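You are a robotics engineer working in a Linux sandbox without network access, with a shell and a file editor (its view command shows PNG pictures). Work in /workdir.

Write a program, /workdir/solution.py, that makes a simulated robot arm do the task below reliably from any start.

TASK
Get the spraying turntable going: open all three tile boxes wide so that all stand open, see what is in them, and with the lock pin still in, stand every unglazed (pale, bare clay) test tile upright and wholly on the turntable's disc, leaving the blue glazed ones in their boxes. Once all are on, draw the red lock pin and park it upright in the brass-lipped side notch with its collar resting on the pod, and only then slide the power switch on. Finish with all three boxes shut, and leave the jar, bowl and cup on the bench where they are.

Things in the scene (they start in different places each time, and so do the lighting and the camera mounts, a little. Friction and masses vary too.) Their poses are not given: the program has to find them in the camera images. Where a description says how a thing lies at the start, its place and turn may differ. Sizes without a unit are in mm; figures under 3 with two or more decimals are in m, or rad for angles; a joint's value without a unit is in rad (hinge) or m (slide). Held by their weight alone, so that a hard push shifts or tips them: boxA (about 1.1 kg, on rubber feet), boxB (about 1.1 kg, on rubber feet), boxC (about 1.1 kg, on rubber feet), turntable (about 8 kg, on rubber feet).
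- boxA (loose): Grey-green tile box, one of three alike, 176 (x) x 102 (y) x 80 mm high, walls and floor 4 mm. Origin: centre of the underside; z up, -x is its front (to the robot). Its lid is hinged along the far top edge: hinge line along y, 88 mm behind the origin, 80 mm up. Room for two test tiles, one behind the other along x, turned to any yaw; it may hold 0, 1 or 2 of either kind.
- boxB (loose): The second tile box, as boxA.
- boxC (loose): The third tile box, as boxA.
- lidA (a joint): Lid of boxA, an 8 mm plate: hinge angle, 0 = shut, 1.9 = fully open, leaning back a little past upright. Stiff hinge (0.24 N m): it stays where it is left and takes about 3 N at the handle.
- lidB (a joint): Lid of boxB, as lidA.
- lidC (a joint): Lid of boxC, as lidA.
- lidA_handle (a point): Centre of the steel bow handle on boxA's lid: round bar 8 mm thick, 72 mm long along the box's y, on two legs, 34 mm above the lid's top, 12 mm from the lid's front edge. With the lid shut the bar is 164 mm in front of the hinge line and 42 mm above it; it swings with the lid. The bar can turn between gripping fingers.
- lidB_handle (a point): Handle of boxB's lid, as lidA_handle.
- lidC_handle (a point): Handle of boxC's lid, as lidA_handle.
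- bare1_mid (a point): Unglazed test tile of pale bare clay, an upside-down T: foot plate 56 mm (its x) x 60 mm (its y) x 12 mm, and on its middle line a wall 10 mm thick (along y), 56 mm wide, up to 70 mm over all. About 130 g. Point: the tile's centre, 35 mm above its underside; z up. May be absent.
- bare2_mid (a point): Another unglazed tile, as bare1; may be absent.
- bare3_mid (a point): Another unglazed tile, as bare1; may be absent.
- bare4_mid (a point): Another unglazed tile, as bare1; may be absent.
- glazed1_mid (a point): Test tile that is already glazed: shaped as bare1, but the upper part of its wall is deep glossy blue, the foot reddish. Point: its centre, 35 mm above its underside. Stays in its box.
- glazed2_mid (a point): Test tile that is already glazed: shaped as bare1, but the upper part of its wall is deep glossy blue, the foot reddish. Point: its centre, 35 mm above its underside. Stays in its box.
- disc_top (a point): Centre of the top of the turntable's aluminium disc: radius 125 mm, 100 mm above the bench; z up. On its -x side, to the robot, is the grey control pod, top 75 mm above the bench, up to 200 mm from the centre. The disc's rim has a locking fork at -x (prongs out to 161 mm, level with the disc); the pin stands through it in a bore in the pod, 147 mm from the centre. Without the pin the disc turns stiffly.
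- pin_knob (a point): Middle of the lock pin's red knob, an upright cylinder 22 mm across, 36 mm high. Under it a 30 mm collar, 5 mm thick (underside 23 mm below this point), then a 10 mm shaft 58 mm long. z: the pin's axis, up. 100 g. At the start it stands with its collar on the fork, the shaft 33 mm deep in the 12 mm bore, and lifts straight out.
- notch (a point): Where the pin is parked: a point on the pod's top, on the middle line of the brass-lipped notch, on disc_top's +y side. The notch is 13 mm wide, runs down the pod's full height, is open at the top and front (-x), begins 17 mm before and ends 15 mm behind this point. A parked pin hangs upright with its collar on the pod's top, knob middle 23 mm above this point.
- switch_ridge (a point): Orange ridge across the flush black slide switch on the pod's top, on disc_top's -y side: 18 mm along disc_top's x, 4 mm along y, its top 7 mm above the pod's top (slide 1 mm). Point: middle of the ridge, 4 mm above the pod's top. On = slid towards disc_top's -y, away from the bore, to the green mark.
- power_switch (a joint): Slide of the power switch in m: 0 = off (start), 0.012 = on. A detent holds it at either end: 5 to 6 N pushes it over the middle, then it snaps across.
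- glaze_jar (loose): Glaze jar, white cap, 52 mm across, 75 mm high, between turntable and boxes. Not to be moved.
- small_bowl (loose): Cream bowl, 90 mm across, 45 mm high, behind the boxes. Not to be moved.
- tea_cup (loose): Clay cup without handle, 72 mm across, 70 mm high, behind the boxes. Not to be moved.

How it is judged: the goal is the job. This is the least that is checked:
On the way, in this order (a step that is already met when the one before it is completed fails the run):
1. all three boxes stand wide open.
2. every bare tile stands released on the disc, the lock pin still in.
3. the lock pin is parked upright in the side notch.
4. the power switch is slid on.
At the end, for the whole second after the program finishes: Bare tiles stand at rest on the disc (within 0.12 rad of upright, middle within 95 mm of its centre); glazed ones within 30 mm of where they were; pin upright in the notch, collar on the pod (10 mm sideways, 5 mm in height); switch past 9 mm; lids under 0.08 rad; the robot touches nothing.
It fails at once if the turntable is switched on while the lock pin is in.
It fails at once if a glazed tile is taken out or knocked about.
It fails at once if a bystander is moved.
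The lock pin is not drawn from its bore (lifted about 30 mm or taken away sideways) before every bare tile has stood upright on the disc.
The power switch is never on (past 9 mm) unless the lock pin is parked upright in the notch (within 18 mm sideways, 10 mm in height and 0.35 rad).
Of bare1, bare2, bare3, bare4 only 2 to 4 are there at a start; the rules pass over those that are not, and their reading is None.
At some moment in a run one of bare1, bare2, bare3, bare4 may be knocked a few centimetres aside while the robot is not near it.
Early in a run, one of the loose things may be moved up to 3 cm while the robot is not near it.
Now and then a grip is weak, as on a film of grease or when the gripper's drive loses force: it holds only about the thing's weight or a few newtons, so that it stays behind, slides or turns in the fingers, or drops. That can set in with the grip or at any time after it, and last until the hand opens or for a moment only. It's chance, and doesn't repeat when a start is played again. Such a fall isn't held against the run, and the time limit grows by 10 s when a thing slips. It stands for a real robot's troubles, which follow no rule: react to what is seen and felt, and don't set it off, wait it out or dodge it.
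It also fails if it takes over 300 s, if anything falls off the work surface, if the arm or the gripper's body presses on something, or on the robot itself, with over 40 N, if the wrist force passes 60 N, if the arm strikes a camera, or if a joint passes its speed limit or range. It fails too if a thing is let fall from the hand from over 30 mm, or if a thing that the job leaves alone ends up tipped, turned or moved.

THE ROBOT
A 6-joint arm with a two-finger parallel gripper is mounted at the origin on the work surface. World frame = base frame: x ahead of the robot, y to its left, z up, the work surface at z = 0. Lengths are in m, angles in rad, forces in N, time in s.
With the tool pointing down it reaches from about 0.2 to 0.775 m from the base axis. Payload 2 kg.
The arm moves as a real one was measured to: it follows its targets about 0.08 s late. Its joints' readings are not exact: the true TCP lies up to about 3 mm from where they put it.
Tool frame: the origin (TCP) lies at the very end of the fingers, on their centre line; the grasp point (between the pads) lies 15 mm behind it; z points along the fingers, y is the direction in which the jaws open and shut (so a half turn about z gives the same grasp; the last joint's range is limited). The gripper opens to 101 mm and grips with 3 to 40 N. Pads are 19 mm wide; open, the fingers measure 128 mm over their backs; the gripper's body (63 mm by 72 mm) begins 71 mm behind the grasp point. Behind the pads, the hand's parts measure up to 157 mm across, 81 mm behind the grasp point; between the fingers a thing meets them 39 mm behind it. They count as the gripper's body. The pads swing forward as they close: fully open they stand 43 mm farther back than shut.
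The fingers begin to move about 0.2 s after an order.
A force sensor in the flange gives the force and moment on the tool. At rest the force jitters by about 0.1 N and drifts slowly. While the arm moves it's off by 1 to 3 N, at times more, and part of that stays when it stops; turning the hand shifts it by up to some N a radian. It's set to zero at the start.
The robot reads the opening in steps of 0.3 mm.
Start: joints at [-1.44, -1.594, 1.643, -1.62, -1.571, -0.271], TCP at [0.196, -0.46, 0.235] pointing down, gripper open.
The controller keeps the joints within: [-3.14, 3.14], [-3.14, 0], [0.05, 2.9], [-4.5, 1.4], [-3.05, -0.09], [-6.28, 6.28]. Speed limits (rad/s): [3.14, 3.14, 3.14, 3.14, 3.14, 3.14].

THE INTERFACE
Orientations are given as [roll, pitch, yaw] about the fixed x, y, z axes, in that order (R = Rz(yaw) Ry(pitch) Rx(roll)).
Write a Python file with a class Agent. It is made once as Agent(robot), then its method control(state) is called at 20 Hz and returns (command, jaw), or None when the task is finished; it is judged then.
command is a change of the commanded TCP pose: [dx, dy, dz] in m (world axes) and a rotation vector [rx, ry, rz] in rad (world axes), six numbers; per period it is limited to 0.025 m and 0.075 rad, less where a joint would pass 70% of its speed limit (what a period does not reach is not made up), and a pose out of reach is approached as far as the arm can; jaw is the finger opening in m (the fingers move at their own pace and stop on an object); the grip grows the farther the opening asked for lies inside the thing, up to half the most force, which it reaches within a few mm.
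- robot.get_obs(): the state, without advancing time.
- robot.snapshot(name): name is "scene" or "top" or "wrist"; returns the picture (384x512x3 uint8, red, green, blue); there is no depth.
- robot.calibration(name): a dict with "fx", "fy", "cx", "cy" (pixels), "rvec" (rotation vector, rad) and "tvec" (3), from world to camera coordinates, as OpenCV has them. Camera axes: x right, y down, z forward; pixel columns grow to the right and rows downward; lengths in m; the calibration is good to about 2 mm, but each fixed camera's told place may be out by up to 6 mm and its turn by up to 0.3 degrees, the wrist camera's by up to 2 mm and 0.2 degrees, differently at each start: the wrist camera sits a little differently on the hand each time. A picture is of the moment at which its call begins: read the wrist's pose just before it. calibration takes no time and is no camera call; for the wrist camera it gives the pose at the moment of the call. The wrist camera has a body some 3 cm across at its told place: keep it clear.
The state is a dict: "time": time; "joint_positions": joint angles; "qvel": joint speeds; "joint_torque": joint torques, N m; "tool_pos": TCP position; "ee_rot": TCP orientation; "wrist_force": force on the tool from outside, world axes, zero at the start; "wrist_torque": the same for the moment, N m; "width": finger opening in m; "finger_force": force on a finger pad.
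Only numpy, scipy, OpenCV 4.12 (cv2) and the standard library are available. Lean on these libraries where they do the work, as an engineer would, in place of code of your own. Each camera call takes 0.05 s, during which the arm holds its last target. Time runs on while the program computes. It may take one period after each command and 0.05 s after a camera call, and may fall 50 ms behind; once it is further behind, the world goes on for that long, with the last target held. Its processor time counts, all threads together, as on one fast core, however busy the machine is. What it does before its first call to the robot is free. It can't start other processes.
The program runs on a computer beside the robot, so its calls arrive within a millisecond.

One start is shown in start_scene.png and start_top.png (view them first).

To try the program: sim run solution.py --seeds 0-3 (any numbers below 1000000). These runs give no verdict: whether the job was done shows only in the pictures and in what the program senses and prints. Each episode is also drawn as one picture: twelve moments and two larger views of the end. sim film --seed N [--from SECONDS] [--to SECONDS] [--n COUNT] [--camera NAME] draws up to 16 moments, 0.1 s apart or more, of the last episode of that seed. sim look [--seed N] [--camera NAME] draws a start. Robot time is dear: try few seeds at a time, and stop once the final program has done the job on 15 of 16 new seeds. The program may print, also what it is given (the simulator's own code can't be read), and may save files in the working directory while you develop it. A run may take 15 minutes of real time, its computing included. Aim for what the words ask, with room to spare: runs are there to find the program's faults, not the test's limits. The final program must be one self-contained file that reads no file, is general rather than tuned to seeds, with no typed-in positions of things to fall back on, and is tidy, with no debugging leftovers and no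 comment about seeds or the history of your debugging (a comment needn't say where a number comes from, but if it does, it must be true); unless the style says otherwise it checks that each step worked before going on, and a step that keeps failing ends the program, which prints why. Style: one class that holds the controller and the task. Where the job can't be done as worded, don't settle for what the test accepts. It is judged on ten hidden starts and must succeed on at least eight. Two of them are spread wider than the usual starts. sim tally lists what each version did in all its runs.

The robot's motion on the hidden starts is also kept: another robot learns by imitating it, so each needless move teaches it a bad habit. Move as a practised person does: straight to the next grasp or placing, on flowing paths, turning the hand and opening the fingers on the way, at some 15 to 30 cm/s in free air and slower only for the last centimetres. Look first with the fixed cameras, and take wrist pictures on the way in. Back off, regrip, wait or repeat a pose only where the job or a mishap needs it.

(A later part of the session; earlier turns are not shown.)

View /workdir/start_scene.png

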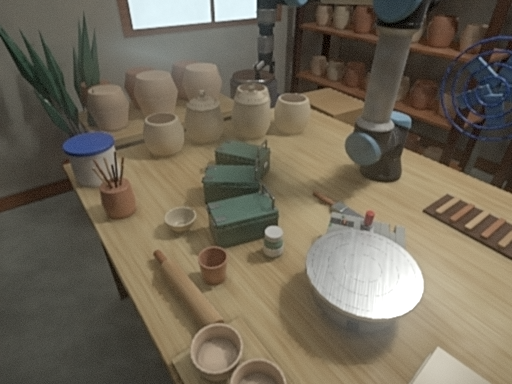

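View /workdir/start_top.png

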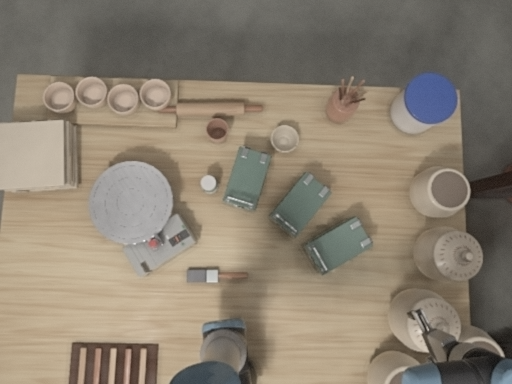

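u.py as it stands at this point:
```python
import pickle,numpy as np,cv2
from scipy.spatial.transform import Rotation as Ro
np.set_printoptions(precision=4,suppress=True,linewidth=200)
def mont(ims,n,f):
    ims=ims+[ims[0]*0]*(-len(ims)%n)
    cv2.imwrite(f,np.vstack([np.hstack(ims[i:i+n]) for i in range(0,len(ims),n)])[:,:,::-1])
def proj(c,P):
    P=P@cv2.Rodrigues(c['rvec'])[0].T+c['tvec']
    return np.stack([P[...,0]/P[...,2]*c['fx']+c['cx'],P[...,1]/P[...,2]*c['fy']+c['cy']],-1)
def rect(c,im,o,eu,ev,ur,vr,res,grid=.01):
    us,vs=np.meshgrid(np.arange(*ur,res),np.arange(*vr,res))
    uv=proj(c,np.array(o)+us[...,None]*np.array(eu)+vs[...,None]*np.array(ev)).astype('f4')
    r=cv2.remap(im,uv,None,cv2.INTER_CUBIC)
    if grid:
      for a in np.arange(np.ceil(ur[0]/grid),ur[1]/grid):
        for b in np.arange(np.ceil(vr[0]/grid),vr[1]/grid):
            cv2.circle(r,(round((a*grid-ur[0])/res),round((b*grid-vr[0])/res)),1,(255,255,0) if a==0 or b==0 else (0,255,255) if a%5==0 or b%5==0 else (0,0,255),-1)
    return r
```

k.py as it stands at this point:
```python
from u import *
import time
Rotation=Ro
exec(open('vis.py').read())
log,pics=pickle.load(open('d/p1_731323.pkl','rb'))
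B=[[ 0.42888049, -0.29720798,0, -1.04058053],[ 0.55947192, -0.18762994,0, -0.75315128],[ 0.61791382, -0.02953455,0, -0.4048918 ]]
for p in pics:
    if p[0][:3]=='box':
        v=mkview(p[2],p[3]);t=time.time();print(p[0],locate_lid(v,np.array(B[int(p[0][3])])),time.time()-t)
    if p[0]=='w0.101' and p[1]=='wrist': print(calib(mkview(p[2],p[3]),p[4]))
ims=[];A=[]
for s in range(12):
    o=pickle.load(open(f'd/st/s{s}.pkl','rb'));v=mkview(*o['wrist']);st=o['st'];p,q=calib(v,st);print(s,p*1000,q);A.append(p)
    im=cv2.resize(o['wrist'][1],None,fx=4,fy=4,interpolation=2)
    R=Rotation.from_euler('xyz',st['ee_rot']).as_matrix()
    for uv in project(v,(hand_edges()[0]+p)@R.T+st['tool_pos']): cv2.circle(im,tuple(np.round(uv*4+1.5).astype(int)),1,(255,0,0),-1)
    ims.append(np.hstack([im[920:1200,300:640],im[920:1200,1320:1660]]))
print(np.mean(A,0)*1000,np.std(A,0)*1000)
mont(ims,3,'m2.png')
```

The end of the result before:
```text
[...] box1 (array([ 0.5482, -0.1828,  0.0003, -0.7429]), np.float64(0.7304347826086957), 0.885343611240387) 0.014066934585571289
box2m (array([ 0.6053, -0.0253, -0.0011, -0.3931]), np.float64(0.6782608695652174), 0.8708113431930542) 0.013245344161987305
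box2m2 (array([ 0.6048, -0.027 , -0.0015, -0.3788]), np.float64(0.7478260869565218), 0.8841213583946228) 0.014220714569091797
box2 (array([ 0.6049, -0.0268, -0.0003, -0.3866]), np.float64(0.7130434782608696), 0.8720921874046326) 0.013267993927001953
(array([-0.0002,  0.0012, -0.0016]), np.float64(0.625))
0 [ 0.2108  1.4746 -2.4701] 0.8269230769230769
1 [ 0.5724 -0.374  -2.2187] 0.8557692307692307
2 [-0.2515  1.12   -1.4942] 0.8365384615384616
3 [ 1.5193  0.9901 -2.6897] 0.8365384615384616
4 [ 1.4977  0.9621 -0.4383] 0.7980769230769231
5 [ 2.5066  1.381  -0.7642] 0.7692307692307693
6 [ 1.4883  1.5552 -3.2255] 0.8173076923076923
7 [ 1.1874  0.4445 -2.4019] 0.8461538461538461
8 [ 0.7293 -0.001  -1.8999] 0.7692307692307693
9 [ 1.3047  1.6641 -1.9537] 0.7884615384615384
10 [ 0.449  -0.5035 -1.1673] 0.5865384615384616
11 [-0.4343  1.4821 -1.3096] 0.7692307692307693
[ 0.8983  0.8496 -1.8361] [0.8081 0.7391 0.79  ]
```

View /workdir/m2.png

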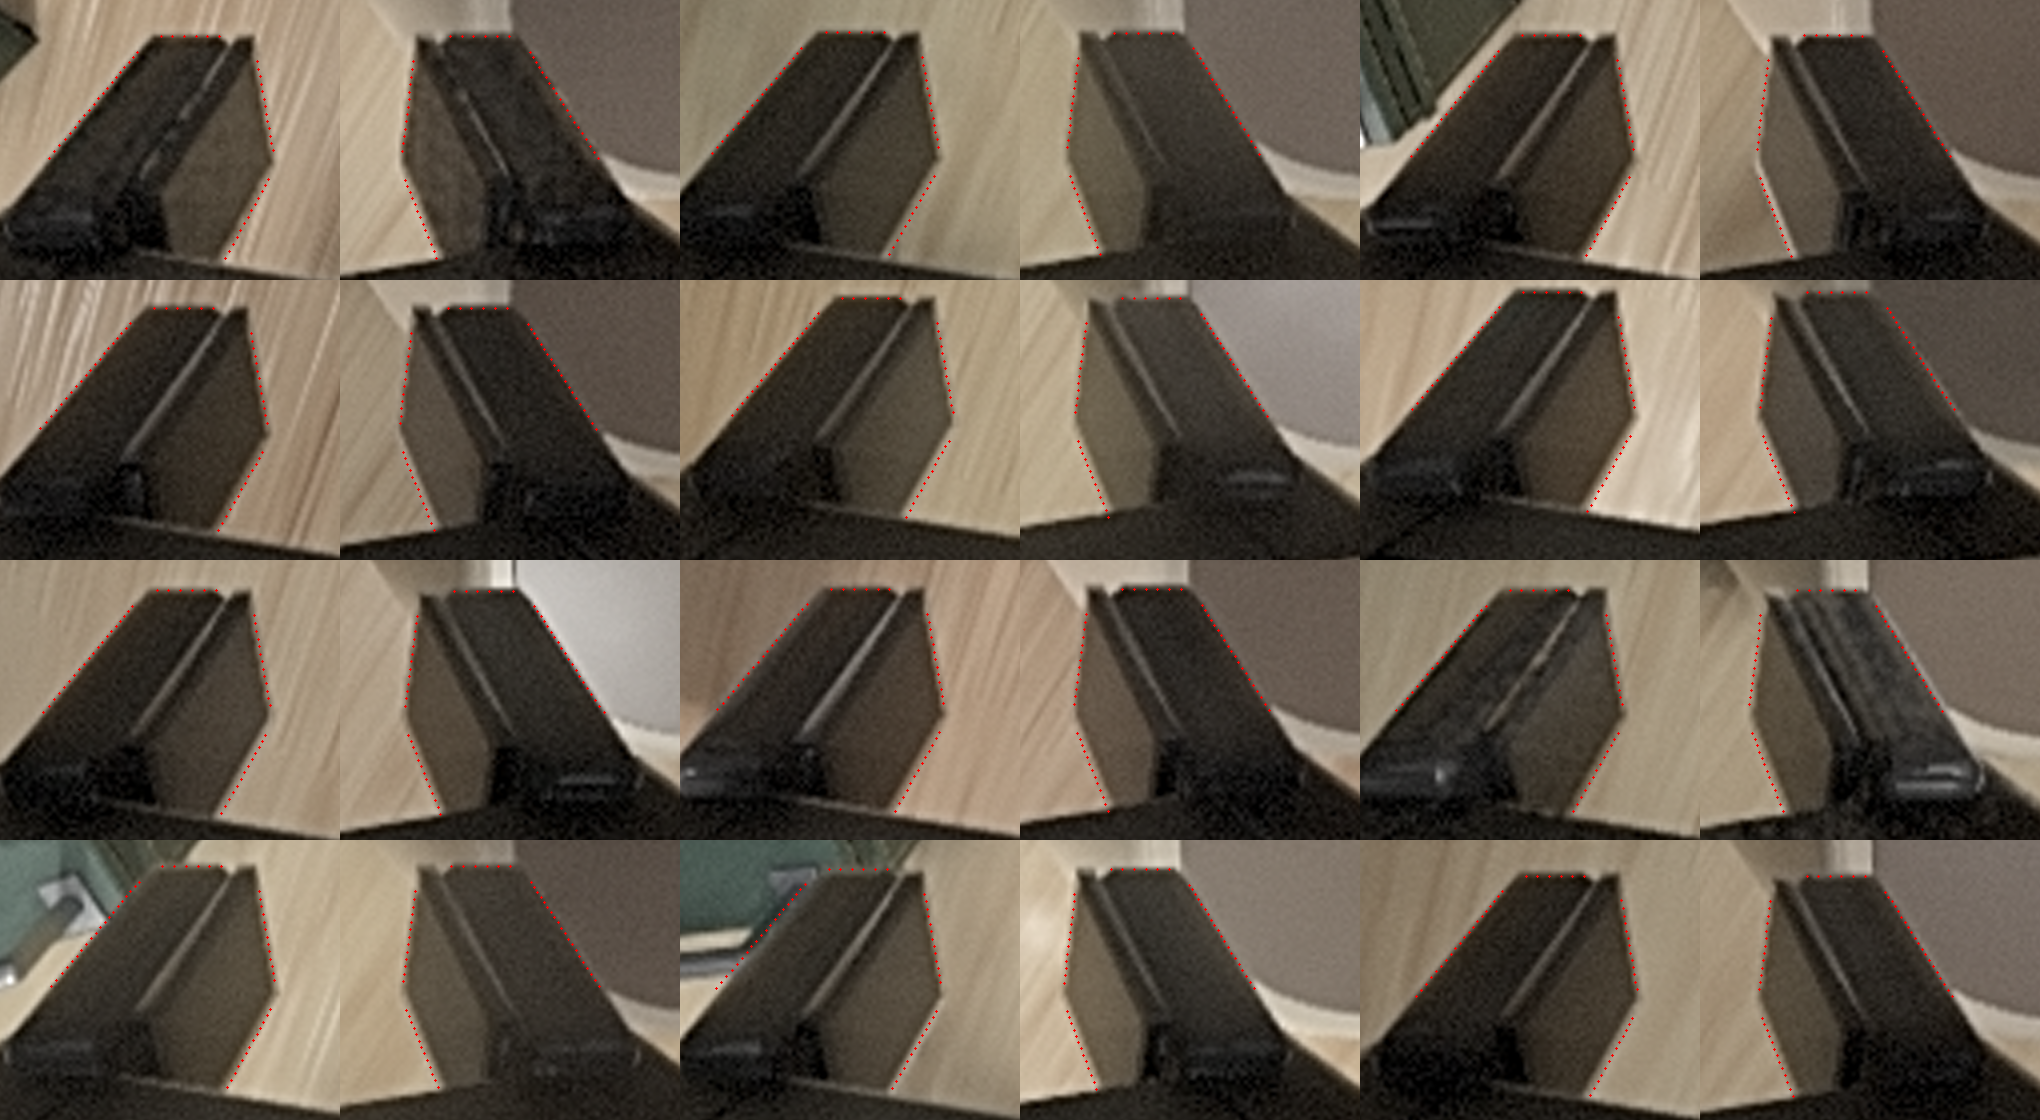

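```bash
cd /workdir; cat core.py vis.py - > probe2.py <<'E'
def reach(p,Z):
    W=p-.3334*Z; az=np.arctan2(W[1],W[0])-np.arcsin(.134/np.hypot(W[0],W[1]))
    lat=np.array([-np.sin(az),np.cos(az),0]); e=np.cross(Z,lat); e/=np.linalg.norm(e)
    return np.linalg.norm(W-.1*e-.134*lat-[0,0,.163])
class Agent(Base):
    NAME='p2'
    def view(self,n,tag):
        v=mkview(*self.snap(n,tag))
        if n=='wrist':
            R=Rotation.from_euler('xyz',self.state['ee_rot']).as_matrix(); v['t']=v['t']+v['R']@R@self.off
        return v
    def lidpose(self,b,th,tilt,back=0):
        bar=b[:3]+Rz(b[3])@[.088-.164*np.cos(th)+.042*np.sin(th),0,.08+.164*np.sin(th)+.042*np.cos(th)]
        p=np.r_[bar,b[3]-np.pi/2,-tilt,0]; p[:3]+=self.rot(p)[:,2]*(.012-back); return p
    def grip(self,w):
        self.jaw=w
        yield from self.wait(.7)
        print('grip',self.state['width'],self.state['finger_force'],self.state['wrist_force'])
    def run(self):
        boxes,pin,disc=self.coarse(); self.off=np.zeros(3)
        self.off=calib(self.view('wrist','start'),self.state)[0]-[.0009,0,-.0018]
        B=[];pre=[]
        for i,b in enumerate(boxes):
            b=np.r_[b[:2],0,b[2]]; self.jaw=.03 if i==0 else self.jaw
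            self.plan(*pre,(self.lidpose(b,0,0,.11),.28,.06),(self.lidpose(b,0,0),.15,0))
            n=0
            while self.state['tool_pos'][2]>.2 or len(self.queue)>25:
                n+=1
                if i and n in(16,22): self.snap('wrist',f'in{i-1}')
                yield
            self.jaw=.03
            b,q,s=locate_lid(self.view('wrist',f'box{i}'),b); print(b,q,s); b[2]=0
            yield from self.go((self.lidpose(b,0,0,.03),.15,.02),(self.lidpose(b,0,0),.08,0))
            yield from self.grip([.006,.004,0][i])
            for tilt in np.arange(.25,-.01,-.025):
                p=self.lidpose(b,1.86,tilt,.05)
                if reach(p[:3],self.rot(p)[:,2])<.8: break
            print('tilt',tilt,self.state['time'])
            path=np.array([self.lidpose(b,th,tilt*th/1.86) for th in np.linspace(0,1.86,150)])
            self.schedule(path,np.full(150,.18),A=.4); n=0
            while self.queue:
                n+=1
                if i==0 and n%10==0: self.snap('wrist','swing')
                yield
            self.jaw=.02; yield from self.wait(.35)
            B.append((b,tilt)); pre=[(self.lidpose(b,1.86,tilt,.06),.15,.02)]
        self.B=B
        self.snap('top','open0')
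        pre.append((np.r_[b[:3]+Rz(b[3])@[.02,0,.27],b[3]-np.pi/2,0,0],.28,.03))
        self.jaw=.034
        for i,(b,t) in list(enumerate(B))[::-1]:
            for z in(.2,.13):
                yield from self.go(*pre,(np.r_[b[:3]+Rz(b[3])@[-.01,0,z],b[3]-np.pi,0,0],.28,0)); pre=[]
                self.snap('wrist',f'tile{i}')
            pre=[(self.cmd+[0,0,.06,0,0,0],.28,.03)]
        yield from self.go(*pre,(np.r_[disc,.22,-2.6,0,0],.28,0))
        self.snap('top','open1'); self.snap('scene','open1')
        self.pics.append(('B','B',B,None,None))
        for i,(b,tilt) in list(enumerate(B))[::-1][:2]:
            self.jaw=.022
            up=self.cmd.copy(); up[2]=.28; up[:2]+=.4*(b[:2]-up[:2])
            self.plan((up,.28,.05),(self.lidpose(b,1.86,tilt,.08),.28,.03),(self.lidpose(b,1.86,tilt),.1,0))
            while len(self.queue)>14: yield
            self.snap('wrist','close')
            while self.queue: yield
            yield from self.grip(.005)
            path=np.array([self.lidpose(b,th,tilt*th/1.86) for th in np.linspace(1.86,.05,150)])
            self.schedule(path,np.full(150,.18),A=.4)
            while self.queue: yield
            f0=self.state['wrist_force'][2]; print('push',self.state['time'])
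            self.plan((self.cmd-[0,0,.02,0,0,0],.015,0))
            while self.queue and self.state['wrist_force'][2]-f0<5: yield
            self.queue.clear(); yield from self.wait(.3)
            self.jaw=.024; yield from self.wait(.35)
            yield from self.go((self.cmd+[0,0,.07,0,0,0],.2,0)); self.snap('wrist','shut')
E
sim run probe2.py --seeds 2; sim run probe2.py --seeds 7; ls d/*.pkl
```

```text
seed 2: ran (43.8 s)
  peaks (forces smoothed over 0.04 s; joint_speed as a share of its limit): {'wrist_N': 26.46, 'joint_speed': 0.62}
  printed:
    [array([ 0.42888049, -0.29720798, -1.04058053]), array([ 0.55947192, -0.18762994, -0.75315128]), array([ 0.61791382, -0.02953455, -0.4048918 ])] [0.44  0.186] [0.562 0.266]
    [ 0.41934985 -0.29199084 -0.00291232 -1.05454534] 0.8608695652173913 0.9026706218719482
    grip 0.006816000000000001 13.694072695216164 [-4.36661985  2.8781545   5.28679752]
    tilt 0.25 3.05
    [ 0.54850669 -0.18383766 -0.00078027 -0.74926962] 0.8260869565217391 0.8959922194480896
    grip 0.0065320000000000005 18.66565614938736 [-0.29652948 -2.26066676  1.21552194]
    tilt 0.10000000000000003 9.2
    [ 0.60555692 -0.02777646 -0.00164959 -0.38739551] 0.7565217391304347 0.881298840045929
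    grip 0.0065320000000000005 18.554059183225036 [-1.6067813  -0.3156699   2.44301157]
    tilt 5.551115123125783e-17 15.2
    grip 0.0065320000000000005 18.038566131144762 [-1.26884508 -0.75886673  0.63583157]
    push 33.2
    grip 0.0065320000000000005 17.9193252325058 [ 0.06426388 -1.88683448  1.42526363]
    push 40.55
seed 2 drawn, picture: /workdir/pics/film_27_2.png
1 run
seed 7: ran (43.7 s)
  peaks (forces smoothed over 0.04 s; joint_speed as a share of its limit): {'wrist_N': 29.58, 'joint_speed': 0.61}
  printed:
    [array([ 0.486     , -0.34499997, -0.46364759]), array([ 0.49757205, -0.20220959, -0.13255154]), array([ 0.50065384, -0.02526923,  0.1973955 ])] [0.446 0.208] [0.574 0.276]
    [ 4.81481118e-01 -3.49839855e-01  2.95722450e-04 -4.62137905e-01] 0.7043478260869566 0.8866087198257446
    grip 0.006816000000000001 13.68286845815419 [ 1.90768459 -2.08245693  0.81580833]
    tilt 0.02500000000000005 2.85
    [ 4.95715789e-01 -2.02844518e-01 -4.95298493e-04 -1.40061438e-01] 0.7217391304347827 0.8951281309127808
    grip 0.0065320000000000005 18.319012674037367 [-2.55900858 -0.0396199   4.69509948]
    tilt 0.17500000000000002 9.0
    [ 4.99599635e-01 -2.56458954e-02 -4.42429653e-04  2.06129756e-01] 0.7652173913043478 0.8755032420158386
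    grip 0.0065320000000000005 18.55542146600783 [-0.8376999  -0.30708368  2.92219444]
    tilt 0.25 14.95
    grip 0.0065320000000000005 17.746967361308634 [ 1.25486002 -0.32197393  1.28428091]
    push 33.1
    grip 0.0065320000000000005 17.760570192185696 [ 1.38365252 -1.56890343  0.27845217]
    push 40.35
seed 7 drawn, picture: /workdir/pics/film_28_7.png
1 run
d/p0.pkl
d/p1_731323.pkl
d/p2_391902.pkl
d/p2_731323.pkl
```

```bash
cd /workdir; cat > k.py <<'E'
from u import *
for k,f in(('731323','m'),('391902','n')):
    log,pics=pickle.load(open(f'd/p2_{k}.pkl','rb'))
    mont([p[3] for p in pics if p[0][:2] in('in','ti','op','sw','cl','sh')],5,f+'.png')
log,pics=pickle.load(open(f'd/p2_731323.pkl','rb'))
for l in log:
    if 2.2<l['time']<6.6 or 8.4<l['time']<12 or 32.6<l['time']<34.6: print(round(l['time'],2),l['cmd'][:3],(l['tool_pos']-l['cmd'][:3])*1000,l['wrist_force'].round(1),l['wrist_torque'].round(2),l['jaw'],round(l['width'],4),round(l['finger_force'],1))
E
python3 k.py
```

View /workdir/m.png

View /workdir/n.png

```text
2.25 [ 0.3818 -0.2259  0.112 ] [-0.0019  0.0075  5.6679] [-2.8 -1.   0.4] [ 0.01 -0.01  0.04] 0.03 0.0301 0.0
2.3 [ 0.3818 -0.2259  0.1104] [-0.0476  0.0509  3.6031] [-1.4 -0.9 -0.1] [ 0.02 -0.01  0.05] 0.03 0.0301 0.0
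2.35 [ 0.3818 -0.2259  0.11  ] [-0.1164  0.1203  1.5328] [-1.7 -0.6 -0.3] [ 0.02 -0.01  0.04] 0.03 0.0301 0.0
2.4 [ 0.3818 -0.2259  0.11  ] [-0.0978  0.0995  0.3872] [-1.6 -1.   0.3] [ 0.03 -0.    0.02] 0.006 0.0301 0.0
2.45 [ 0.3818 -0.2259  0.11  ] [-0.0773  0.0766  0.0175] [-1.5 -1.   0.2] [-0.    0.01  0.01] 0.006 0.0301 0.0
2.5 [ 0.3818 -0.2259  0.11  ] [-0.0339  0.0357 -0.0302] [-1.7 -1.   0. ] [ 0.03 -0.02  0.02] 0.006 0.0301 0.0
2.55 [ 0.3818 -0.2259  0.11  ] [-0.014   0.0134 -0.0192] [-1.6 -1.  -0.1] [ 0.   -0.02  0.02] 0.006 0.0301 0.0
2.6 [ 0.3818 -0.2259  0.11  ] [-0.0029  0.001  -0.0094] [-1.5 -1.2  0. ] [ 0.01 -0.03  0.04] 0.006 0.025 0.0
2.65 [ 0.3818 -0.2259  0.11  ] [-0.0025  0.0005 -0.0043] [-1.5 -0.9 -0. ] [ 0.   -0.01  0.  ] 0.006 0.0187 0.0
2.7 [ 0.3818 -0.2259  0.11  ] [ 0.0002 -0.0025 -0.0031] [-1.8 -1.2  0.3] [0.02 0.   0.03] 0.006 0.0122 0.0
2.75 [ 0.3818 -0.2259  0.11  ] [-0.0943  0.2057 -0.0449] [-5.2  5.2  8. ] [1.75 1.23 0.08] 0.006 0.0071 11.7
2.8 [ 0.3818 -0.2259  0.11  ] [-0.1058  0.2522  0.0603] [-4.6  3.2  5.4] [1.26 0.93 0.07] 0.006 0.0068 13.7
2.85 [ 0.3818 -0.2259  0.11  ] [-0.106   0.2539  0.0711] [-4.4  3.   5.1] [1.21 0.9  0.08] 0.006 0.0068 13.7
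2.9 [ 0.3818 -0.2259  0.11  ] [-0.1074  0.2571  0.0667] [-4.5  2.7  5. ] [1.21 0.93 0.06] 0.006 0.0068 13.7
2.95 [ 0.3818 -0.2259  0.11  ] [-0.1074  0.2571  0.0667] [-4.5  2.6  5.3] [1.19 0.92 0.08] 0.006 0.0068 13.7
3.0 [ 0.3818 -0.2259  0.11  ] [-0.1112  0.2614  0.0611] [-4.3  2.9  5.3] [1.18 0.91 0.07] 0.006 0.0068 13.7
3.05 [ 0.3818 -0.2259  0.11  ] [-0.1112  0.2614  0.0611] [-4.4  2.9  5.3] [1.18 0.91 0.09] 0.006 0.0068 13.7
3.1 [ 0.382  -0.2261  0.111 ] [-0.2611  0.5112 -0.8776] [-4.1  2.7  3.1] [1.08 0.79 0.08] 0.006 0.0068 13.6
3.15 [ 0.3821 -0.2263  0.112 ] [-0.3901  0.7021 -1.497 ] [-2.1  1.3 -1.9] [0.67 0.32 0.08] 0.006 0.0068 13.5
3.2 [ 0.3824 -0.2269  0.1143] [-0.609   1.0745 -2.9869] [-2.7  0.9 -2.3] [0.63 0.26 0.09] 0.006 0.0068 13.5
3.25 [ 0.3829 -0.2277  0.1177] [-0.8671  1.5347 -4.5869] [-2.6  0.8 -2.6] [0.66 0.25 0.07] 0.006 0.0068 13.5
3.3 [ 0.3835 -0.2288  0.1219] [-1.1376  2.0241 -6.0376] [-2.6  1.  -2.5] [0.79 0.27 0.08] 0.006 0.0068 13.5
3.35 [ 0.3844 -0.2304  0.127 ] [-1.4627  2.6221 -7.4541] [-2.2  1.5 -2.4] [0.97 0.37 0.06] 0.006 0.0068 13.5
3.4 [ 0.3855 -0.2324  0.133 ] [-1.841   3.3228 -8.7952] [-3.3  3.  -2.6] [1.2  0.5  0.08] 0.006 0.0068 13.5
3.45 [ 0.387  -0.2349  0.1398] [ -2.2926   4.1644 -10.0994] [-4.4  4.6 -2. ] [1.47 0.65 0.07] 0.006 0.0068 13.5
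3.5 [ 0.3888 -0.2381  0.1473] [ -2.8229   5.1589 -11.2475] [-4.7  4.9 -1.1] [1.84 0.83 0.09] 0.006 0.0068 13.6
3.6 [ 0.3909 -0.2419  0.1552] [-2.3632  4.4858 -8.54  ] [-3.8  4.1 -1.8] [1.51 0.52 0.07] 0.006 0.0068 13.4
3.65 [ 0.3933 -0.2461  0.1628] [ -3.4583   6.4099 -11.1208] [-3.2  3.4 -2.7] [1.49 0.35 0.07] 0.006 0.0068 13.4
3.7 [ 0.3958 -0.2506  0.1702] [ -3.9374   7.3483 -11.4587] [-4.9  5.9  1.1] [2.29 0.92 0.06] 0.006 0.0068 13.6
3.75 [ 0.3986 -0.2554  0.1773] [ -4.2477   7.9691 -11.1007] [-5.9  7.3  2.7] [2.47 1.04 0.08] 0.006 0.0068 13.7
3.8 [ 0.4015 -0.2606  0.184 ] [ -4.4628   8.4275 -10.5807] [-4.8  7.7  3.5] [2.46 0.97 0.06] 0.006 0.0068 13.7
3.85 [ 0.4046 -0.266   0.1905] [ -4.6754   8.8784 -10.0249] [-5.   7.1  4.4] [2.51 0.88 0.03] 0.006 0.0068 13.7
3.9 [ 0.4079 -0.2718  0.1965] [-4.883   9.3198 -9.4497] [-4.8  7.6  4.2] [2.56 0.79 0.05] 0.006 0.0068 13.7
3.95 [ 0.4113 -0.2779  0.2023] [-5.0786  9.7442 -8.8387] [-3.6  7.6  4.5] [2.58 0.72 0.02] 0.006 0.0068 13.6
4.0 [ 0.4149 -0.2842  0.2076] [-5.2647 10.1452 -8.2047] [-3.2  8.3  4.7] [2.64 0.66 0.02] 0.006 0.0068 13.6
4.05 [ 0.4186 -0.2907  0.2125] [-5.4308 10.515  -7.5462] [-2.2  6.6  4.7] [2.67 0.6  0.  ] 0.006 0.0068 13.6
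4.15 [ 0.4225 -0.2975  0.2171] [-3.8881  7.7384 -4.726 ] [-4.4  7.7  5. ] [ 2.66  0.46 -0.  ] 0.006 0.0068 13.6
4.2 [ 0.4264 -0.3044  0.2212] [-5.3867 10.6033 -5.6889] [-4.7  9.5  7.7] [ 3.06  0.68 -0.02] 0.006 0.0068 13.8
4.25 [ 0.4305 -0.3116  0.2248] [-5.8126 11.4604 -5.2677] [-2.7  7.9  8. ] [ 2.85  0.48 -0.03] 0.006 0.0068 13.7
4.3 [ 0.4346 -0.3189  0.228 ] [-5.9379 11.7547 -4.5391] [-2.2  7.8  9.2] [ 2.89  0.4  -0.06] 0.006 0.0068 13.8
4.35 [ 0.4388 -0.3263  0.2308] [-6.0068 11.9531 -3.7538] [-3.2  7.8 10.3] [ 2.97  0.38 -0.07] 0.006 0.0068 13.9
4.4 [ 0.4431 -0.3339  0.2331] [-6.0591 12.0871 -2.9645] [-2.7  7.4  9.6] [ 2.74  0.2  -0.09] 0.006 0.0068 13.7
4.45 [ 0.4475 -0.3416  0.2349] [-6.0974 12.1952 -2.1819] [-1.5  8.2 12. ] [ 2.83  0.09 -0.1 ] 0.006 0.0068 14.0
4.5 [ 0.4519 -0.3493  0.2362] [-6.0754 12.2848 -1.2814] [-3.   7.9 16.3] [ 2.84  0.08 -0.08] 0.006 0.0068 14.5
4.55 [ 0.4563 -0.3571  0.2371] [-6.0196 12.3111 -0.3282] [-1.1  7.  18.3] [ 3.05  0.05 -0.13] 0.006 0.0068 14.9
4.6 [ 0.4607 -0.3649  0.2375] [-5.9117 12.2827  0.6609] [ 0.9  6.1 20.2] [ 2.97 -0.35 -0.18] 0.006 0.0068 15.1
4.7 [ 0.4652 -0.3727  0.2373] [-3.6397  8.4827  1.8237] [ 1.9  5.4 21.1] [ 2.67 -0.85 -0.26] 0.006 0.0068 15.3
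4.75 [ 0.4696 -0.3806  0.2367] [-5.1091 11.2501  2.5494] [ 1.7  4.8 17.1] [ 2.2  -0.87 -0.2 ] 0.006 0.0068 15.0
4.8 [ 0.474  -0.3883  0.2356] [-5.5272 11.9181  3.2776] [ 3.1  4.2 16.4] [ 1.95 -1.14 -0.25] 0.006 0.0068 15.0
4.85 [ 0.4784 -0.396   0.2341] [-5.5661 11.8696  3.9286] [ 3.4  2.9 15.3] [ 1.57 -1.23 -0.24] 0.006 0.0068 15.0
4.9 [ 0.4827 -0.4036  0.232 ] [-5.5085 11.6704  4.5614] [ 2.6  1.  15.8] [ 1.33 -1.2  -0.23] 0.006 0.0068 15.1
4.95 [ 0.487  -0.4111  0.2295] [-5.4176 11.4065  5.1511] [ 3.2  0.8 13.8] [ 1.05 -1.37 -0.26] 0.006 0.0068 15.0
5.0 [ 0.4908 -0.4179  0.2268] [-5.0066 10.5969  5.5037] [ 3.1 -0.2 11.6] [ 0.78 -1.51 -0.27] 0.006 0.0068 15.1
5.05 [ 0.4941 -0.4237  0.2241] [-4.3594  9.3483  5.5106] [ 3.2 -0.9 12.8] [ 0.58 -1.59 -0.26] 0.006 0.0068 15.1
5.1 [ 0.4969 -0.4287  0.2215] [-3.6291  7.9767  5.2587] [ 5.1 -2.2 11.3] [ 0.39 -1.7  -0.27] 0.006 0.0068 15.1
5.15 [ 0.4993 -0.4328  0.2192] [-2.8994  6.6289  4.8377] [ 4.1 -2.5 11.7] [ 0.26 -1.76 -0.27] 0.006 0.0068 15.1
5.25 [ 0.5011 -0.4361  0.2172] [-1.0901  3.2691  2.9774] [ 4.3 -1.2 11.5] [ 0.19 -1.73 -0.26] 0.006 0.0068 15.1
5.3 [ 0.5026 -0.4386  0.2156] [-1.2768  3.7394  3.4374] [ 3.6 -0.6  9.5] [ 0.29 -1.64 -0.27] 0.006 0.0068 15.0
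5.35 [ 0.5035 -0.4402  0.2145] [-0.7978  2.9002  2.9602] [ 3.8 -1.4  9.5] [ 0.15 -1.72 -0.28] 0.006 0.0068 14.9
5.4 [ 0.5039 -0.441   0.214 ] [-0.1209  1.6492  2.1195] [ 4.6 -1.8 10.2] [-0.02 -1.87 -0.3 ] 0.006 0.0068 15.1
5.45 [ 0.5043 -0.4416  0.2136] [0.2307 1.0123 1.717 ] [ 4.8 -2.5  9.9] [-0.04 -1.88 -0.3 ] 0.006 0.0068 15.1
5.5 [ 0.5043 -0.4416  0.2136] [0.6786 0.2407 1.1842] [ 4.2 -2.5 10.1] [-0.01 -1.88 -0.3 ] 0.02 0.0068 15.1
5.55 [ 0.5043 -0.4416  0.2136] [ 0.8619 -0.0736  0.9663] [ 4.3 -2.3  9.8] [ 0.01 -1.83 -0.29] 0.02 0.0068 15.1
5.6 [ 0.5043 -0.4416  0.2136] [ 0.8994 -0.1313  0.9373] [ 4.1 -1.7  9.6] [ 0.05 -1.78 -0.29] 0.02 0.0068 15.0
5.65 [ 0.5043 -0.4416  0.2136] [ 0.9138 -0.131   0.961 ] [ 4.2 -1.8  9.1] [-0.02 -1.8  -0.27] 0.02 0.0068 15.0
5.7 [ 0.5043 -0.4416  0.2136] [0.3107 0.0151 0.5192] [-1.8 -1.   0.1] [-0.37 -0.18  0.02] 0.02 0.0119 0.0
5.75 [ 0.5043 -0.4416  0.2136] [0.044  0.0428 0.1083] [-1.7 -1.5  0.1] [-0.37 -0.24  0.03] 0.02 0.0182 0.0
5.8 [ 0.5043 -0.4416  0.2136] [0.0071 0.0199 0.0101] [-1.7 -1.2  0.3] [-0.37 -0.24  0.03] 0.02 0.0199 0.0
5.85 [ 0.5044 -0.4418  0.2146] [-0.1417  0.2583 -0.9065] [-1.9 -1.3  0. ] [-0.35 -0.23  0.02] 0.02 0.0199 0.0
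5.9 [ 0.5048 -0.4425  0.2175] [-0.434   0.7832 -3.1723] [-2.  -0.7 -0.5] [-0.37 -0.24  0.03] 0.02 0.0199 0.0
5.95 [ 0.5054 -0.4436  0.2223] [-0.823   1.4523 -5.9863] [-2.1 -0.6 -1.7] [-0.37 -0.24  0.03] 0.02 0.0199 0.0
6.0 [ 0.5062 -0.4451  0.229 ] [-1.1887  2.1051 -8.8283] [-1.9 -0.9 -1.7] [-0.39 -0.24  0.02] 0.02 0.0199 0.0
6.05 [ 0.5071 -0.4467  0.2363] [ -1.3659   2.4232 -10.4642] [-3.  -0.5 -0.3] [-0.38 -0.25  0.02] 0.02 0.0199 0.0
6.1 [ 0.5081 -0.4483  0.2436] [ -1.3699   2.445  -10.8345] [-2.2 -0.8 -1.2] [-0.38 -0.26  0.03] 0.02 0.0199 0.0
6.15 [ 0.509  -0.4499  0.2508] [ -1.3246   2.4046 -10.8401] [-1.8  0.  -0.8] [-0.38 -0.24  0.02] 0.02 0.0199 0.0
6.2 [ 0.5099 -0.451   0.2581] [ -1.3059   1.8956 -10.8134] [-1.  -0.7 -1. ] [-0.42 -0.23  0.03] 0.02 0.0199 0.0
6.25 [ 0.5106 -0.4502  0.2637] [-1.0358 -0.1675 -9.2842] [-1.7 -2.6 -0.2] [-0.46 -0.27  0.03] 0.02 0.0199 0.0
6.3 [ 0.511  -0.4475  0.2671] [-0.7388 -2.963  -6.5811] [-0.7 -2.6 -0.1] [-0.5  -0.23  0.05] 0.02 0.0199 0.0
6.35 [ 0.5112 -0.4428  0.2689] [-0.4025 -6.0694 -4.0564] [-1.9 -1.3  0.2] [-0.5  -0.24  0.03] 0.02 0.0199 0.0
6.4 [ 0.5112 -0.4358  0.2687] [-0.0264 -9.3904 -1.4132] [-2.1 -2.8  0.2] [-0.51 -0.25  0.04] 0.02 0.0199 0.0
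6.45 [ 0.511  -0.427   0.2672] [  0.301  -12.4609   0.7852] [-1.4 -2.5  0.8] [-0.5  -0.25  0.05] 0.02 0.0199 0.0
6.5 [ 0.5107 -0.4162  0.2655] [  0.4914 -15.357    1.9251] [-1.7 -3.2  0.3] [-0.48 -0.23  0.05] 0.02 0.0199 0.0
6.55 [ 0.5104 -0.4036  0.2635] [  0.589  -18.1992   2.594 ] [-0.7 -2.7 -0.7] [-0.49 -0.23  0.05] 0.02 0.0199 0.0
8.45 [ 0.4929 -0.1321  0.1106] [-0.0404  0.0217  4.3069] [-0.4 -1.7 -0.5] [ 0.01 -0.02  0.02] 0.03 0.0301 0.0
8.5 [ 0.4929 -0.1321  0.11  ] [-0.1334  0.0759  2.0152] [-1.1 -1.7 -0.7] [ 0.   -0.02  0.03] 0.03 0.0301 0.0
8.55 [ 0.4929 -0.1321  0.11  ] [-0.128   0.0659  0.5369] [-1.4 -1.1 -0.5] [ 0.03 -0.01  0.02] 0.004 0.0301 0.0
8.6 [ 0.4929 -0.1321  0.11  ] [-0.1174  0.0597  0.018 ] [-1.4 -1.3 -0.2] [ 0.   -0.01  0.03] 0.004 0.0301 0.0
8.65 [ 0.4929 -0.1321  0.11  ] [-0.0604  0.0333 -0.0512] [-1.3 -1.3  0.1] [ 0.   -0.01  0.03] 0.004 0.0301 0.0
8.7 [ 0.4929 -0.1321  0.11  ] [-0.0232  0.0185 -0.0409] [-1.5 -1.4  0.3] [ 0.03 -0.01  0.03] 0.004 0.0301 0.0
8.75 [ 0.4929 -0.1321  0.11  ] [-0.0077  0.0095 -0.0184] [-1.6 -1.3 -0. ] [ 0.01 -0.02  0.03] 0.004 0.025 0.0
8.8 [ 0.4929 -0.1321  0.11  ] [-0.0037  0.0071 -0.0113] [-1.5 -1.3 -0. ] [ 0.03 -0.02  0.04] 0.004 0.0187 0.0
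8.85 [ 0.4929 -0.1321  0.11  ] [-0.0013 -0.0011 -0.0041] [-1.4 -1.2 -0. ] [ 0.   -0.03  0.03] 0.004 0.0122 0.0
8.9 [ 0.4929 -0.1321  0.11  ] [ 0.1642 -0.1483  0.0909] [ 0.3 -2.9  4.6] [-0.39 -0.42  0.04] 0.004 0.0065 18.5
8.95 [ 0.4929 -0.1321  0.11  ] [ 0.2067 -0.1798  0.1963] [-0.2 -2.4  1.1] [-0.31 -0.33  0.04] 0.004 0.0065 18.7
9.0 [ 0.4929 -0.1321  0.11  ] [ 0.2036 -0.1849  0.1919] [-0.1 -2.4  1.1] [-0.32 -0.34  0.05] 0.004 0.0065 18.7
9.05 [ 0.4929 -0.1321  0.11  ] [ 0.2007 -0.1832  0.1967] [ 0.  -2.5  1.1] [-0.31 -0.35  0.04] 0.004 0.0065 18.7
9.1 [ 0.4929 -0.1321  0.11  ] [ 0.2061 -0.1818  0.1979] [-0.1 -2.3  1.1] [-0.29 -0.35  0.04] 0.004 0.0065 18.7
9.15 [ 0.4929 -0.1321  0.11  ] [ 0.2027 -0.1797  0.1967] [-0.1 -2.5  1.1] [-0.31 -0.35  0.02] 0.004 0.0065 18.7
9.2 [ 0.4929 -0.1321  0.11  ] [ 0.2056 -0.1814  0.1919] [-0.3 -2.3  1.2] [-0.3  -0.34  0.04] 0.004 0.0065 18.7
9.25 [ 0.493  -0.1322  0.111 ] [-0.0236  0.0154 -0.7486] [ 0.4 -2.5 -0.7] [-0.38 -0.5   0.04] 0.004 0.0065 18.5
9.3 [ 0.4932 -0.1324  0.112 ] [-0.1771  0.1433 -1.3527] [ 1.2 -3.  -3.6] [-0.48 -0.78  0.04] 0.004 0.0065 18.2
9.35 [ 0.4937 -0.1329  0.1144] [-0.4994  0.4377 -2.8437] [ 1.6 -2.3 -3.4] [-0.48 -0.83  0.03] 0.004 0.0065 18.2
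9.4 [ 0.4944 -0.1335  0.1177] [-0.8854  0.8006 -4.4388] [ 1.1 -2.3 -4. ] [-0.46 -0.85  0.03] 0.004 0.0065 18.2
9.45 [ 0.4954 -0.1345  0.122 ] [-1.3142  1.1966 -5.9193] [ 1.  -2.3 -4.1] [-0.39 -0.74  0.03] 0.004 0.0065 18.1
9.5 [ 0.4968 -0.1357  0.1272] [-1.8271  1.6791 -7.3558] [ 0.5 -2.4 -5. ] [-0.26 -0.6   0.02] 0.004 0.0065 18.1
9.55 [ 0.4985 -0.1373  0.1332] [-2.435   2.2528 -8.736 ] [ 0.3 -1.2 -5. ] [-0.09 -0.38  0.04] 0.004 0.0065 18.1
9.6 [ 0.5007 -0.1394  0.14  ] [ -3.1538   2.9307 -10.0405] [-0.4 -1.8 -5.2] [ 0.1  -0.14  0.03] 0.004 0.0065 18.1
9.65 [ 0.5034 -0.1419  0.1476] [ -4.0026   3.7464 -11.2489] [-1.1 -0.8 -3.5] [0.4  0.21 0.02] 0.004 0.0065 18.0
9.7 [ 0.5067 -0.1449  0.1555] [ -4.8306   4.5368 -12.0072] [-2.6  0.4 -2.6] [0.71 0.64 0.05] 0.004 0.0065 18.1
9.75 [ 0.5102 -0.1482  0.1631] [ -5.4541   5.1575 -11.9468] [-4.7  1.8 -1.5] [1.11 1.15 0.04] 0.004 0.0065 18.1
9.8 [ 0.514  -0.1518  0.1704] [ -5.9907   5.6913 -11.5836] [-6.3  2.6 -0.3] [1.42 1.6  0.05] 0.004 0.0065 18.2
9.85 [ 0.5181 -0.1556  0.1774] [ -6.448    6.1696 -11.1122] [-6.6  3.9  0.2] [1.56 1.71 0.03] 0.004 0.0065 18.1
9.9 [ 0.5225 -0.1597  0.1842] [ -6.83     6.5442 -10.5849] [-6.5  3.2  1. ] [1.53 1.66 0.04] 0.004 0.0065 18.1
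9.95 [ 0.5272 -0.164   0.1906] [ -7.192    6.9076 -10.0388] [-6.6  3.4  1.4] [1.54 1.64 0.03] 0.004 0.0065 18.0
10.0 [ 0.532  -0.1685  0.1966] [-7.5392  7.2492 -9.4645] [-7.6  4.4  3.2] [1.58 1.69 0.03] 0.004 0.0065 18.0
10.05 [ 0.5371 -0.1733  0.2023] [-7.8663  7.5802 -8.8627] [-6.1  3.9  3.5] [1.59 1.64 0.03] 0.004 0.0065 18.0
10.1 [ 0.5425 -0.1782  0.2076] [-8.174   7.8866 -8.2393] [-5.9  3.4  2.8] [1.6  1.6  0.03] 0.004 0.0065 17.9
10.15 [ 0.548  -0.1834  0.2125] [-8.4496  8.1766 -7.5874] [-7.   4.   3.2] [1.63 1.62 0.03] 0.004 0.0065 17.9
10.2 [ 0.5537 -0.1887  0.217 ] [-8.7114  8.4317 -6.9107] [-6.8  3.3  4.6] [1.63 1.61 0.03] 0.004 0.0065 17.9
10.25 [ 0.5596 -0.1941  0.2211] [-8.9452  8.6681 -6.2015] [-6.2  2.7  5. ] [1.63 1.52 0.03] 0.004 0.0065 17.8
10.3 [ 0.5656 -0.1997  0.2247] [-9.1457  8.8823 -5.474 ] [-5.3  3.6  5. ] [1.69 1.55 0.02] 0.004 0.0065 17.8
10.35 [ 0.5718 -0.2055  0.2279] [-9.3152  9.0737 -4.7124] [-6.   3.7  6.4] [1.68 1.49 0.01] 0.004 0.0065 17.9
10.4 [ 0.578  -0.2113  0.2307] [-9.4561  9.2361 -3.9171] [-6.6  4.3  7.4] [1.77 1.54 0.03] 0.004 0.0065 17.9
10.45 [ 0.5844 -0.2172  0.2329] [-9.5758  9.3676 -3.0971] [-6.1  4.3  8.9] [1.71 1.46 0.03] 0.004 0.0065 17.9
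10.5 [ 0.5909 -0.2232  0.2347] [-9.6631  9.4539 -2.3342] [-5.7  4.3  8.7] [1.65 1.3  0.02] 0.004 0.0065 17.9
10.55 [ 0.5974 -0.2293  0.2361] [-9.7009  9.5204 -1.475 ] [-5.   4.4 11.5] [1.76 1.39 0.02] 0.004 0.0065 18.5
10.6 [ 0.6039 -0.2354  0.2369] [-9.6912  9.5398 -0.5384] [-5.2  3.6 13.3] [1.6  1.28 0.03] 0.004 0.0065 18.7
10.65 [ 0.6105 -0.2415  0.2373] [-9.6259  9.5204  0.4463] [-3.6  3.7 14.8] [1.52 1.13 0.03] 0.004 0.0065 19.1
10.7 [ 0.6171 -0.2477  0.2372] [-9.5137  9.4542  1.4602] [-3.1  4.4 18.2] [1.49 0.99 0.03] 0.004 0.0065 19.5
10.75 [ 0.6237 -0.2538  0.2366] [-9.3539  9.3423  2.4855] [-1.7  2.6 17.8] [1.28 0.49 0.02] 0.004 0.0065 19.5
10.8 [ 0.6302 -0.2599  0.2355] [-9.1969  9.243   3.391 ] [-1.5  1.7 17.5] [ 1.13  0.12 -0.03] 0.004 0.0065 19.6
10.85 [ 0.6367 -0.2659  0.234 ] [-9.0977  9.1532  4.0197] [-0.5  0.4 14.9] [ 0.84 -0.19 -0.02] 0.004 0.0065 19.4
10.9 [ 0.6431 -0.2719  0.232 ] [-8.9878  9.0589  4.6213] [ 0.6  0.7 16.2] [ 0.82 -0.36 -0.03] 0.004 0.0065 19.6
10.95 [ 0.6495 -0.2777  0.2295] [-8.8375  8.9451  5.21  ] [ 0.7  0.6 13.2] [ 0.77 -0.45 -0.02] 0.004 0.0065 19.5
11.0 [ 0.6553 -0.2831  0.2268] [-8.2929  8.4506  5.5855] [ 1.   0.7 11.6] [ 0.7  -0.65 -0.04] 0.004 0.0065 19.5
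11.05 [ 0.6603 -0.2878  0.224 ] [-7.3122  7.5522  5.6067] [ 1.8  1.2 12.1] [ 0.6  -0.87 -0.05] 0.004 0.0065 19.5
11.1 [ 0.6646 -0.2918  0.2214] [-6.2004  6.5108  5.3679] [ 2.1 -0.  10.7] [ 0.47 -1.23 -0.06] 0.004 0.0065 19.5
11.15 [ 0.6681 -0.2951  0.2191] [-5.0792  5.4882  4.9495] [2.3 0.9 9.5] [ 0.55 -1.12 -0.07] 0.004 0.0065 19.6
11.2 [ 0.6709 -0.2977  0.2171] [-4.0017  4.4977  4.409 ] [ 2.9  0.6 10. ] [ 0.52 -1.25 -0.08] 0.004 0.0065 19.5
11.25 [ 0.6731 -0.2998  0.2154] [-3.0041  3.5869  3.7893] [ 2.9 -0.1  9.5] [ 0.45 -1.43 -0.07] 0.004 0.0065 19.6
11.3 [ 0.6746 -0.3011  0.2143] [-1.9065  2.5876  3.019 ] [3.1 0.1 8.9] [ 0.51 -1.35 -0.08] 0.004 0.0065 19.5
11.35 [ 0.6752 -0.3017  0.2137] [-0.7564  1.5228  2.1603] [ 3.7 -0.5  7.8] [ 0.4  -1.51 -0.1 ] 0.004 0.0065 19.5
11.4 [ 0.6758 -0.3022  0.2133] [-0.2432  1.0556  1.7531] [ 3.6 -0.2  9.1] [ 0.44 -1.48 -0.09] 0.004 0.0065 19.6
11.45 [ 0.6758 -0.3022  0.2133] [0.4313 0.4573 1.2284] [ 3.4 -0.4  8.7] [ 0.45 -1.47 -0.07] 0.02 0.0065 19.6
11.5 [ 0.6758 -0.3022  0.2133] [0.7032 0.204  1.0092] [ 3.1 -0.4  8.5] [ 0.48 -1.4  -0.08] 0.02 0.0065 19.6
11.55 [ 0.6758 -0.3022  0.2133] [0.7794 0.1508 0.9898] [3.2 0.1 8.3] [ 0.5  -1.36 -0.07] 0.02 0.0065 19.5
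11.6 [ 0.6758 -0.3022  0.2133] [0.7752 0.1644 1.0045] [ 3.1 -0.1  7.7] [ 0.46 -1.4  -0.09] 0.02 0.0065 19.5
11.65 [ 0.6758 -0.3022  0.2133] [0.2562 0.1434 0.5021] [-1.7 -1.4 -0.2] [-0.11 -0.08  0.04] 0.02 0.0116 0.0
11.7 [ 0.6758 -0.3022  0.2133] [0.0207 0.062  0.0925] [-1.3 -1.4  0. ] [-0.11 -0.13  0.03] 0.02 0.0179 0.0
11.75 [ 0.6758 -0.3022  0.2133] [-0.0011  0.0192  0.0117] [-1.  -1.4  0.2] [-0.12 -0.15  0.01] 0.02 0.0199 0.0
11.8 [ 0.6759 -0.3023  0.2143] [-0.1188  0.1077 -0.952 ] [-1.4 -0.9  0. ] [-0.1  -0.12  0.01] 0.02 0.0199 0.0
11.85 [ 0.6761 -0.3025  0.2173] [-0.3098  0.2862 -3.3083] [-0.9 -1.4 -0.4] [-0.12 -0.13  0.04] 0.02 0.0199 0.0
11.9 [ 0.6764 -0.3028  0.2222] [-0.5762  0.5309 -6.2341] [-1.5 -1.2 -0.6] [-0.11 -0.14  0.03] 0.02 0.0199 0.0
11.95 [ 0.6769 -0.3033  0.2291] [-0.8065  0.7456 -9.1762] [-1.  -0.9 -0.1] [-0.12 -0.14  0.02] 0.02 0.0199 0.0
32.65 [ 0.5573 -0.0081  0.163 ] [ 8.0329 -2.6759 11.1399] [1.2 1.9 0.9] [ 0.98 -0.92 -0.05] 0.005 0.0065 17.6
32.7 [ 0.5528 -0.0062  0.1554] [ 7.4979 -2.4421 11.5426] [0.5 2.6 1.8] [ 1.11 -0.79 -0.02] 0.005 0.0065 17.7
32.75 [ 0.5489 -0.0047  0.148 ] [ 6.7517 -2.1155 11.5425] [1.6 2.2 2. ] [ 1.09 -0.95 -0.05] 0.005 0.0065 17.7
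32.8 [ 0.5457 -0.0034  0.1412] [ 5.7271 -1.6818 10.8471] [1.  2.5 1.5] [ 1.19 -0.81 -0.04] 0.005 0.0065 17.7
32.85 [ 0.5432 -0.0023  0.1353] [ 4.6542 -1.2199  9.7594] [0.8 3.8 1.7] [ 1.29 -0.86 -0.02] 0.005 0.0065 17.5
32.9 [ 0.5412 -0.0015  0.1302] [ 3.7423 -0.8394  8.5393] [0.8 2.9 0.1] [ 1.29 -0.96 -0.04] 0.005 0.0065 17.6
32.95 [ 0.5397 -0.0009  0.1259] [ 2.9471 -0.501   7.2516] [0.7 3.8 1.1] [ 1.4  -0.91 -0.03] 0.005 0.0065 17.5
33.0 [ 0.5387 -0.0005  0.1226] [ 2.2656 -0.2074  5.8608] [2.5 3.4 1.1] [ 1.31 -1.08 -0.06] 0.005 0.0065 17.5
33.05 [ 0.5379 -0.0002  0.1202] [1.7184 0.0229 4.5194] [1.4 3.6 1.2] [ 1.42 -0.96 -0.03] 0.005 0.0065 17.4
33.1 [ 0.5376 -0.0001  0.1192] [1.0718 0.3001 2.6485] [1.4 3.8 0.1] [ 1.4  -1.14 -0.01] 0.005 0.0065 17.4
33.15 [0.5373 0.0001 0.1182] [0.8106 0.4062 1.85  ] [1.6 3.1 1.2] [ 1.42 -1.07 -0.03] 0.005 0.0065 17.4
33.2 [0.5373 0.0001 0.1181] [0.589  0.5251 0.8799] [2.1 3.4 1. ] [ 1.45 -1.1  -0.02] 0.005 0.0065 17.4
33.25 [0.5373 0.0001 0.1177] [0.4127 0.5963 0.7198] [1.7 3.  1.4] [ 1.49 -1.01 -0.02] 0.005 0.0065 17.4
33.3 [0.5373 0.0001 0.1173] [0.3734 0.6252 0.7783] [1.2 3.9 1.9] [ 1.62 -0.75 -0.03] 0.005 0.0065 17.4
33.35 [0.5373 0.0001 0.1167] [0.3125 0.6809 1.0205] [0.4 4.5 2.2] [ 1.75 -0.43 -0.05] 0.005 0.0065 17.4
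33.4 [0.5373 0.0001 0.1159] [0.2292 0.7381 1.1998] [-0.9  5.   2.2] [ 1.93 -0.18 -0.04] 0.005 0.0065 17.5
33.45 [0.5373 0.0001 0.1152] [0.1185 0.819  1.2266] [-1.7  5.6  2.8] [ 2.12  0.18 -0.04] 0.005 0.0065 17.6
33.5 [0.5373 0.0001 0.1144] [-0.0197  0.9032  1.1771] [-2.7  5.8  2.9] [ 2.07  0.33 -0.03] 0.005 0.0065 17.6
33.55 [0.5373 0.0001 0.1137] [-0.138   0.8693  1.1318] [-4.6  6.1  3.7] [ 2.16  0.95 -0.03] 0.005 0.0065 17.7
33.6 [0.5373 0.0001 0.1129] [-0.2975  0.9273  1.0645] [-5.6  6.5  4.1] [ 2.28  1.4  -0.04] 0.005 0.0065 17.8
33.65 [0.5373 0.0001 0.1122] [-0.4162  0.9394  1.0146] [-6.2  5.1  3.9] [ 1.95  1.6  -0.04] 0.005 0.0065 17.8
33.7 [0.5373 0.0001 0.1114] [-0.5102  0.8698  0.9845] [-7.4  5.   4.1] [ 1.93  1.91 -0.05] 0.005 0.0065 17.8
33.75 [0.5373 0.0001 0.1107] [-0.59    0.8403  0.9448] [-7.5  4.7  3.9] [ 1.88  2.12 -0.03] 0.005 0.0065 17.8
33.8 [0.5373 0.0001 0.1099] [-0.6575  0.8075  0.9197] [-8.3  4.9  4.4] [ 1.79  2.34 -0.03] 0.005 0.0065 17.9
33.85 [0.5373 0.0001 0.1092] [-0.7066  0.7701  0.8929] [-9.   4.4  3.9] [ 1.7   2.34 -0.04] 0.005 0.0065 17.9
33.9 [0.5373 0.0001 0.1084] [-0.709   0.7477  0.963 ] [-12.    5.   12.5] [ 1.97  3.45 -0.02] 0.005 0.0065 19.0
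33.95 [0.5373 0.0001 0.1084] [-0.6578  0.7562  0.6634] [-15.4   5.3  20.2] [ 2.22  4.65 -0.02] 0.005 0.0065 20.1
34.0 [0.5373 0.0001 0.1084] [-0.6222  0.7563  0.6456] [-16.2   5.6  20.6] [ 2.24  4.89 -0.02] 0.005 0.0065 20.2
34.05 [0.5373 0.0001 0.1084] [-0.6157  0.7528  0.6638] [-16.    5.6  20.1] [ 2.21  4.87 -0.02] 0.005 0.0065 20.1
34.1 [0.5373 0.0001 0.1084] [-0.6165  0.7594  0.6662] [-15.8   5.6  19.9] [ 2.2   4.83 -0.01] 0.005 0.0065 20.1
34.15 [0.5373 0.0001 0.1084] [-0.6192  0.7601  0.6636] [-16.    5.6  19.9] [ 2.2   4.83 -0.03] 0.005 0.0065 20.1
34.2 [0.5373 0.0001 0.1084] [-0.6186  0.76    0.6699] [-15.7   5.6  19.7] [ 2.2   4.83 -0.02] 0.005 0.0065 20.1
34.25 [0.5373 0.0001 0.1084] [-0.6147  0.759   0.671 ] [-15.8   5.5  19.8] [ 2.21  4.82 -0.02] 0.024 0.0065 20.1
34.3 [0.5373 0.0001 0.1084] [-0.6147  0.759   0.671 ] [-15.8   5.6  19.6] [ 2.2   4.82 -0.02] 0.024 0.0065 20.1
34.35 [0.5373 0.0001 0.1084] [-0.6147  0.759   0.671 ] [-15.8   5.6  19.8] [ 2.2   4.83 -0.02] 0.024 0.0065 20.1
34.4 [0.5373 0.0001 0.1084] [-0.6147  0.759   0.671 ] [-15.8   5.7  19.7] [ 2.2   4.84 -0.03] 0.024 0.0065 20.1
34.45 [0.5373 0.0001 0.1084] [-0.2337  0.4116  0.41  ] [-0.4 -1.7  0.1] [-0.07 -0.06  0.02] 0.024 0.0116 0.0
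34.5 [0.5373 0.0001 0.1084] [-0.0083  0.1003  0.1923] [-0.8 -1.3  0.1] [ 0.   -0.02  0.03] 0.024 0.0179 0.0
34.55 [0.5373 0.0001 0.1084] [-0.0003  0.0361  0.0702] [-0.9 -1.   0.1] [ 0.   -0.01  0.03] 0.024 0.0236 0.0
```

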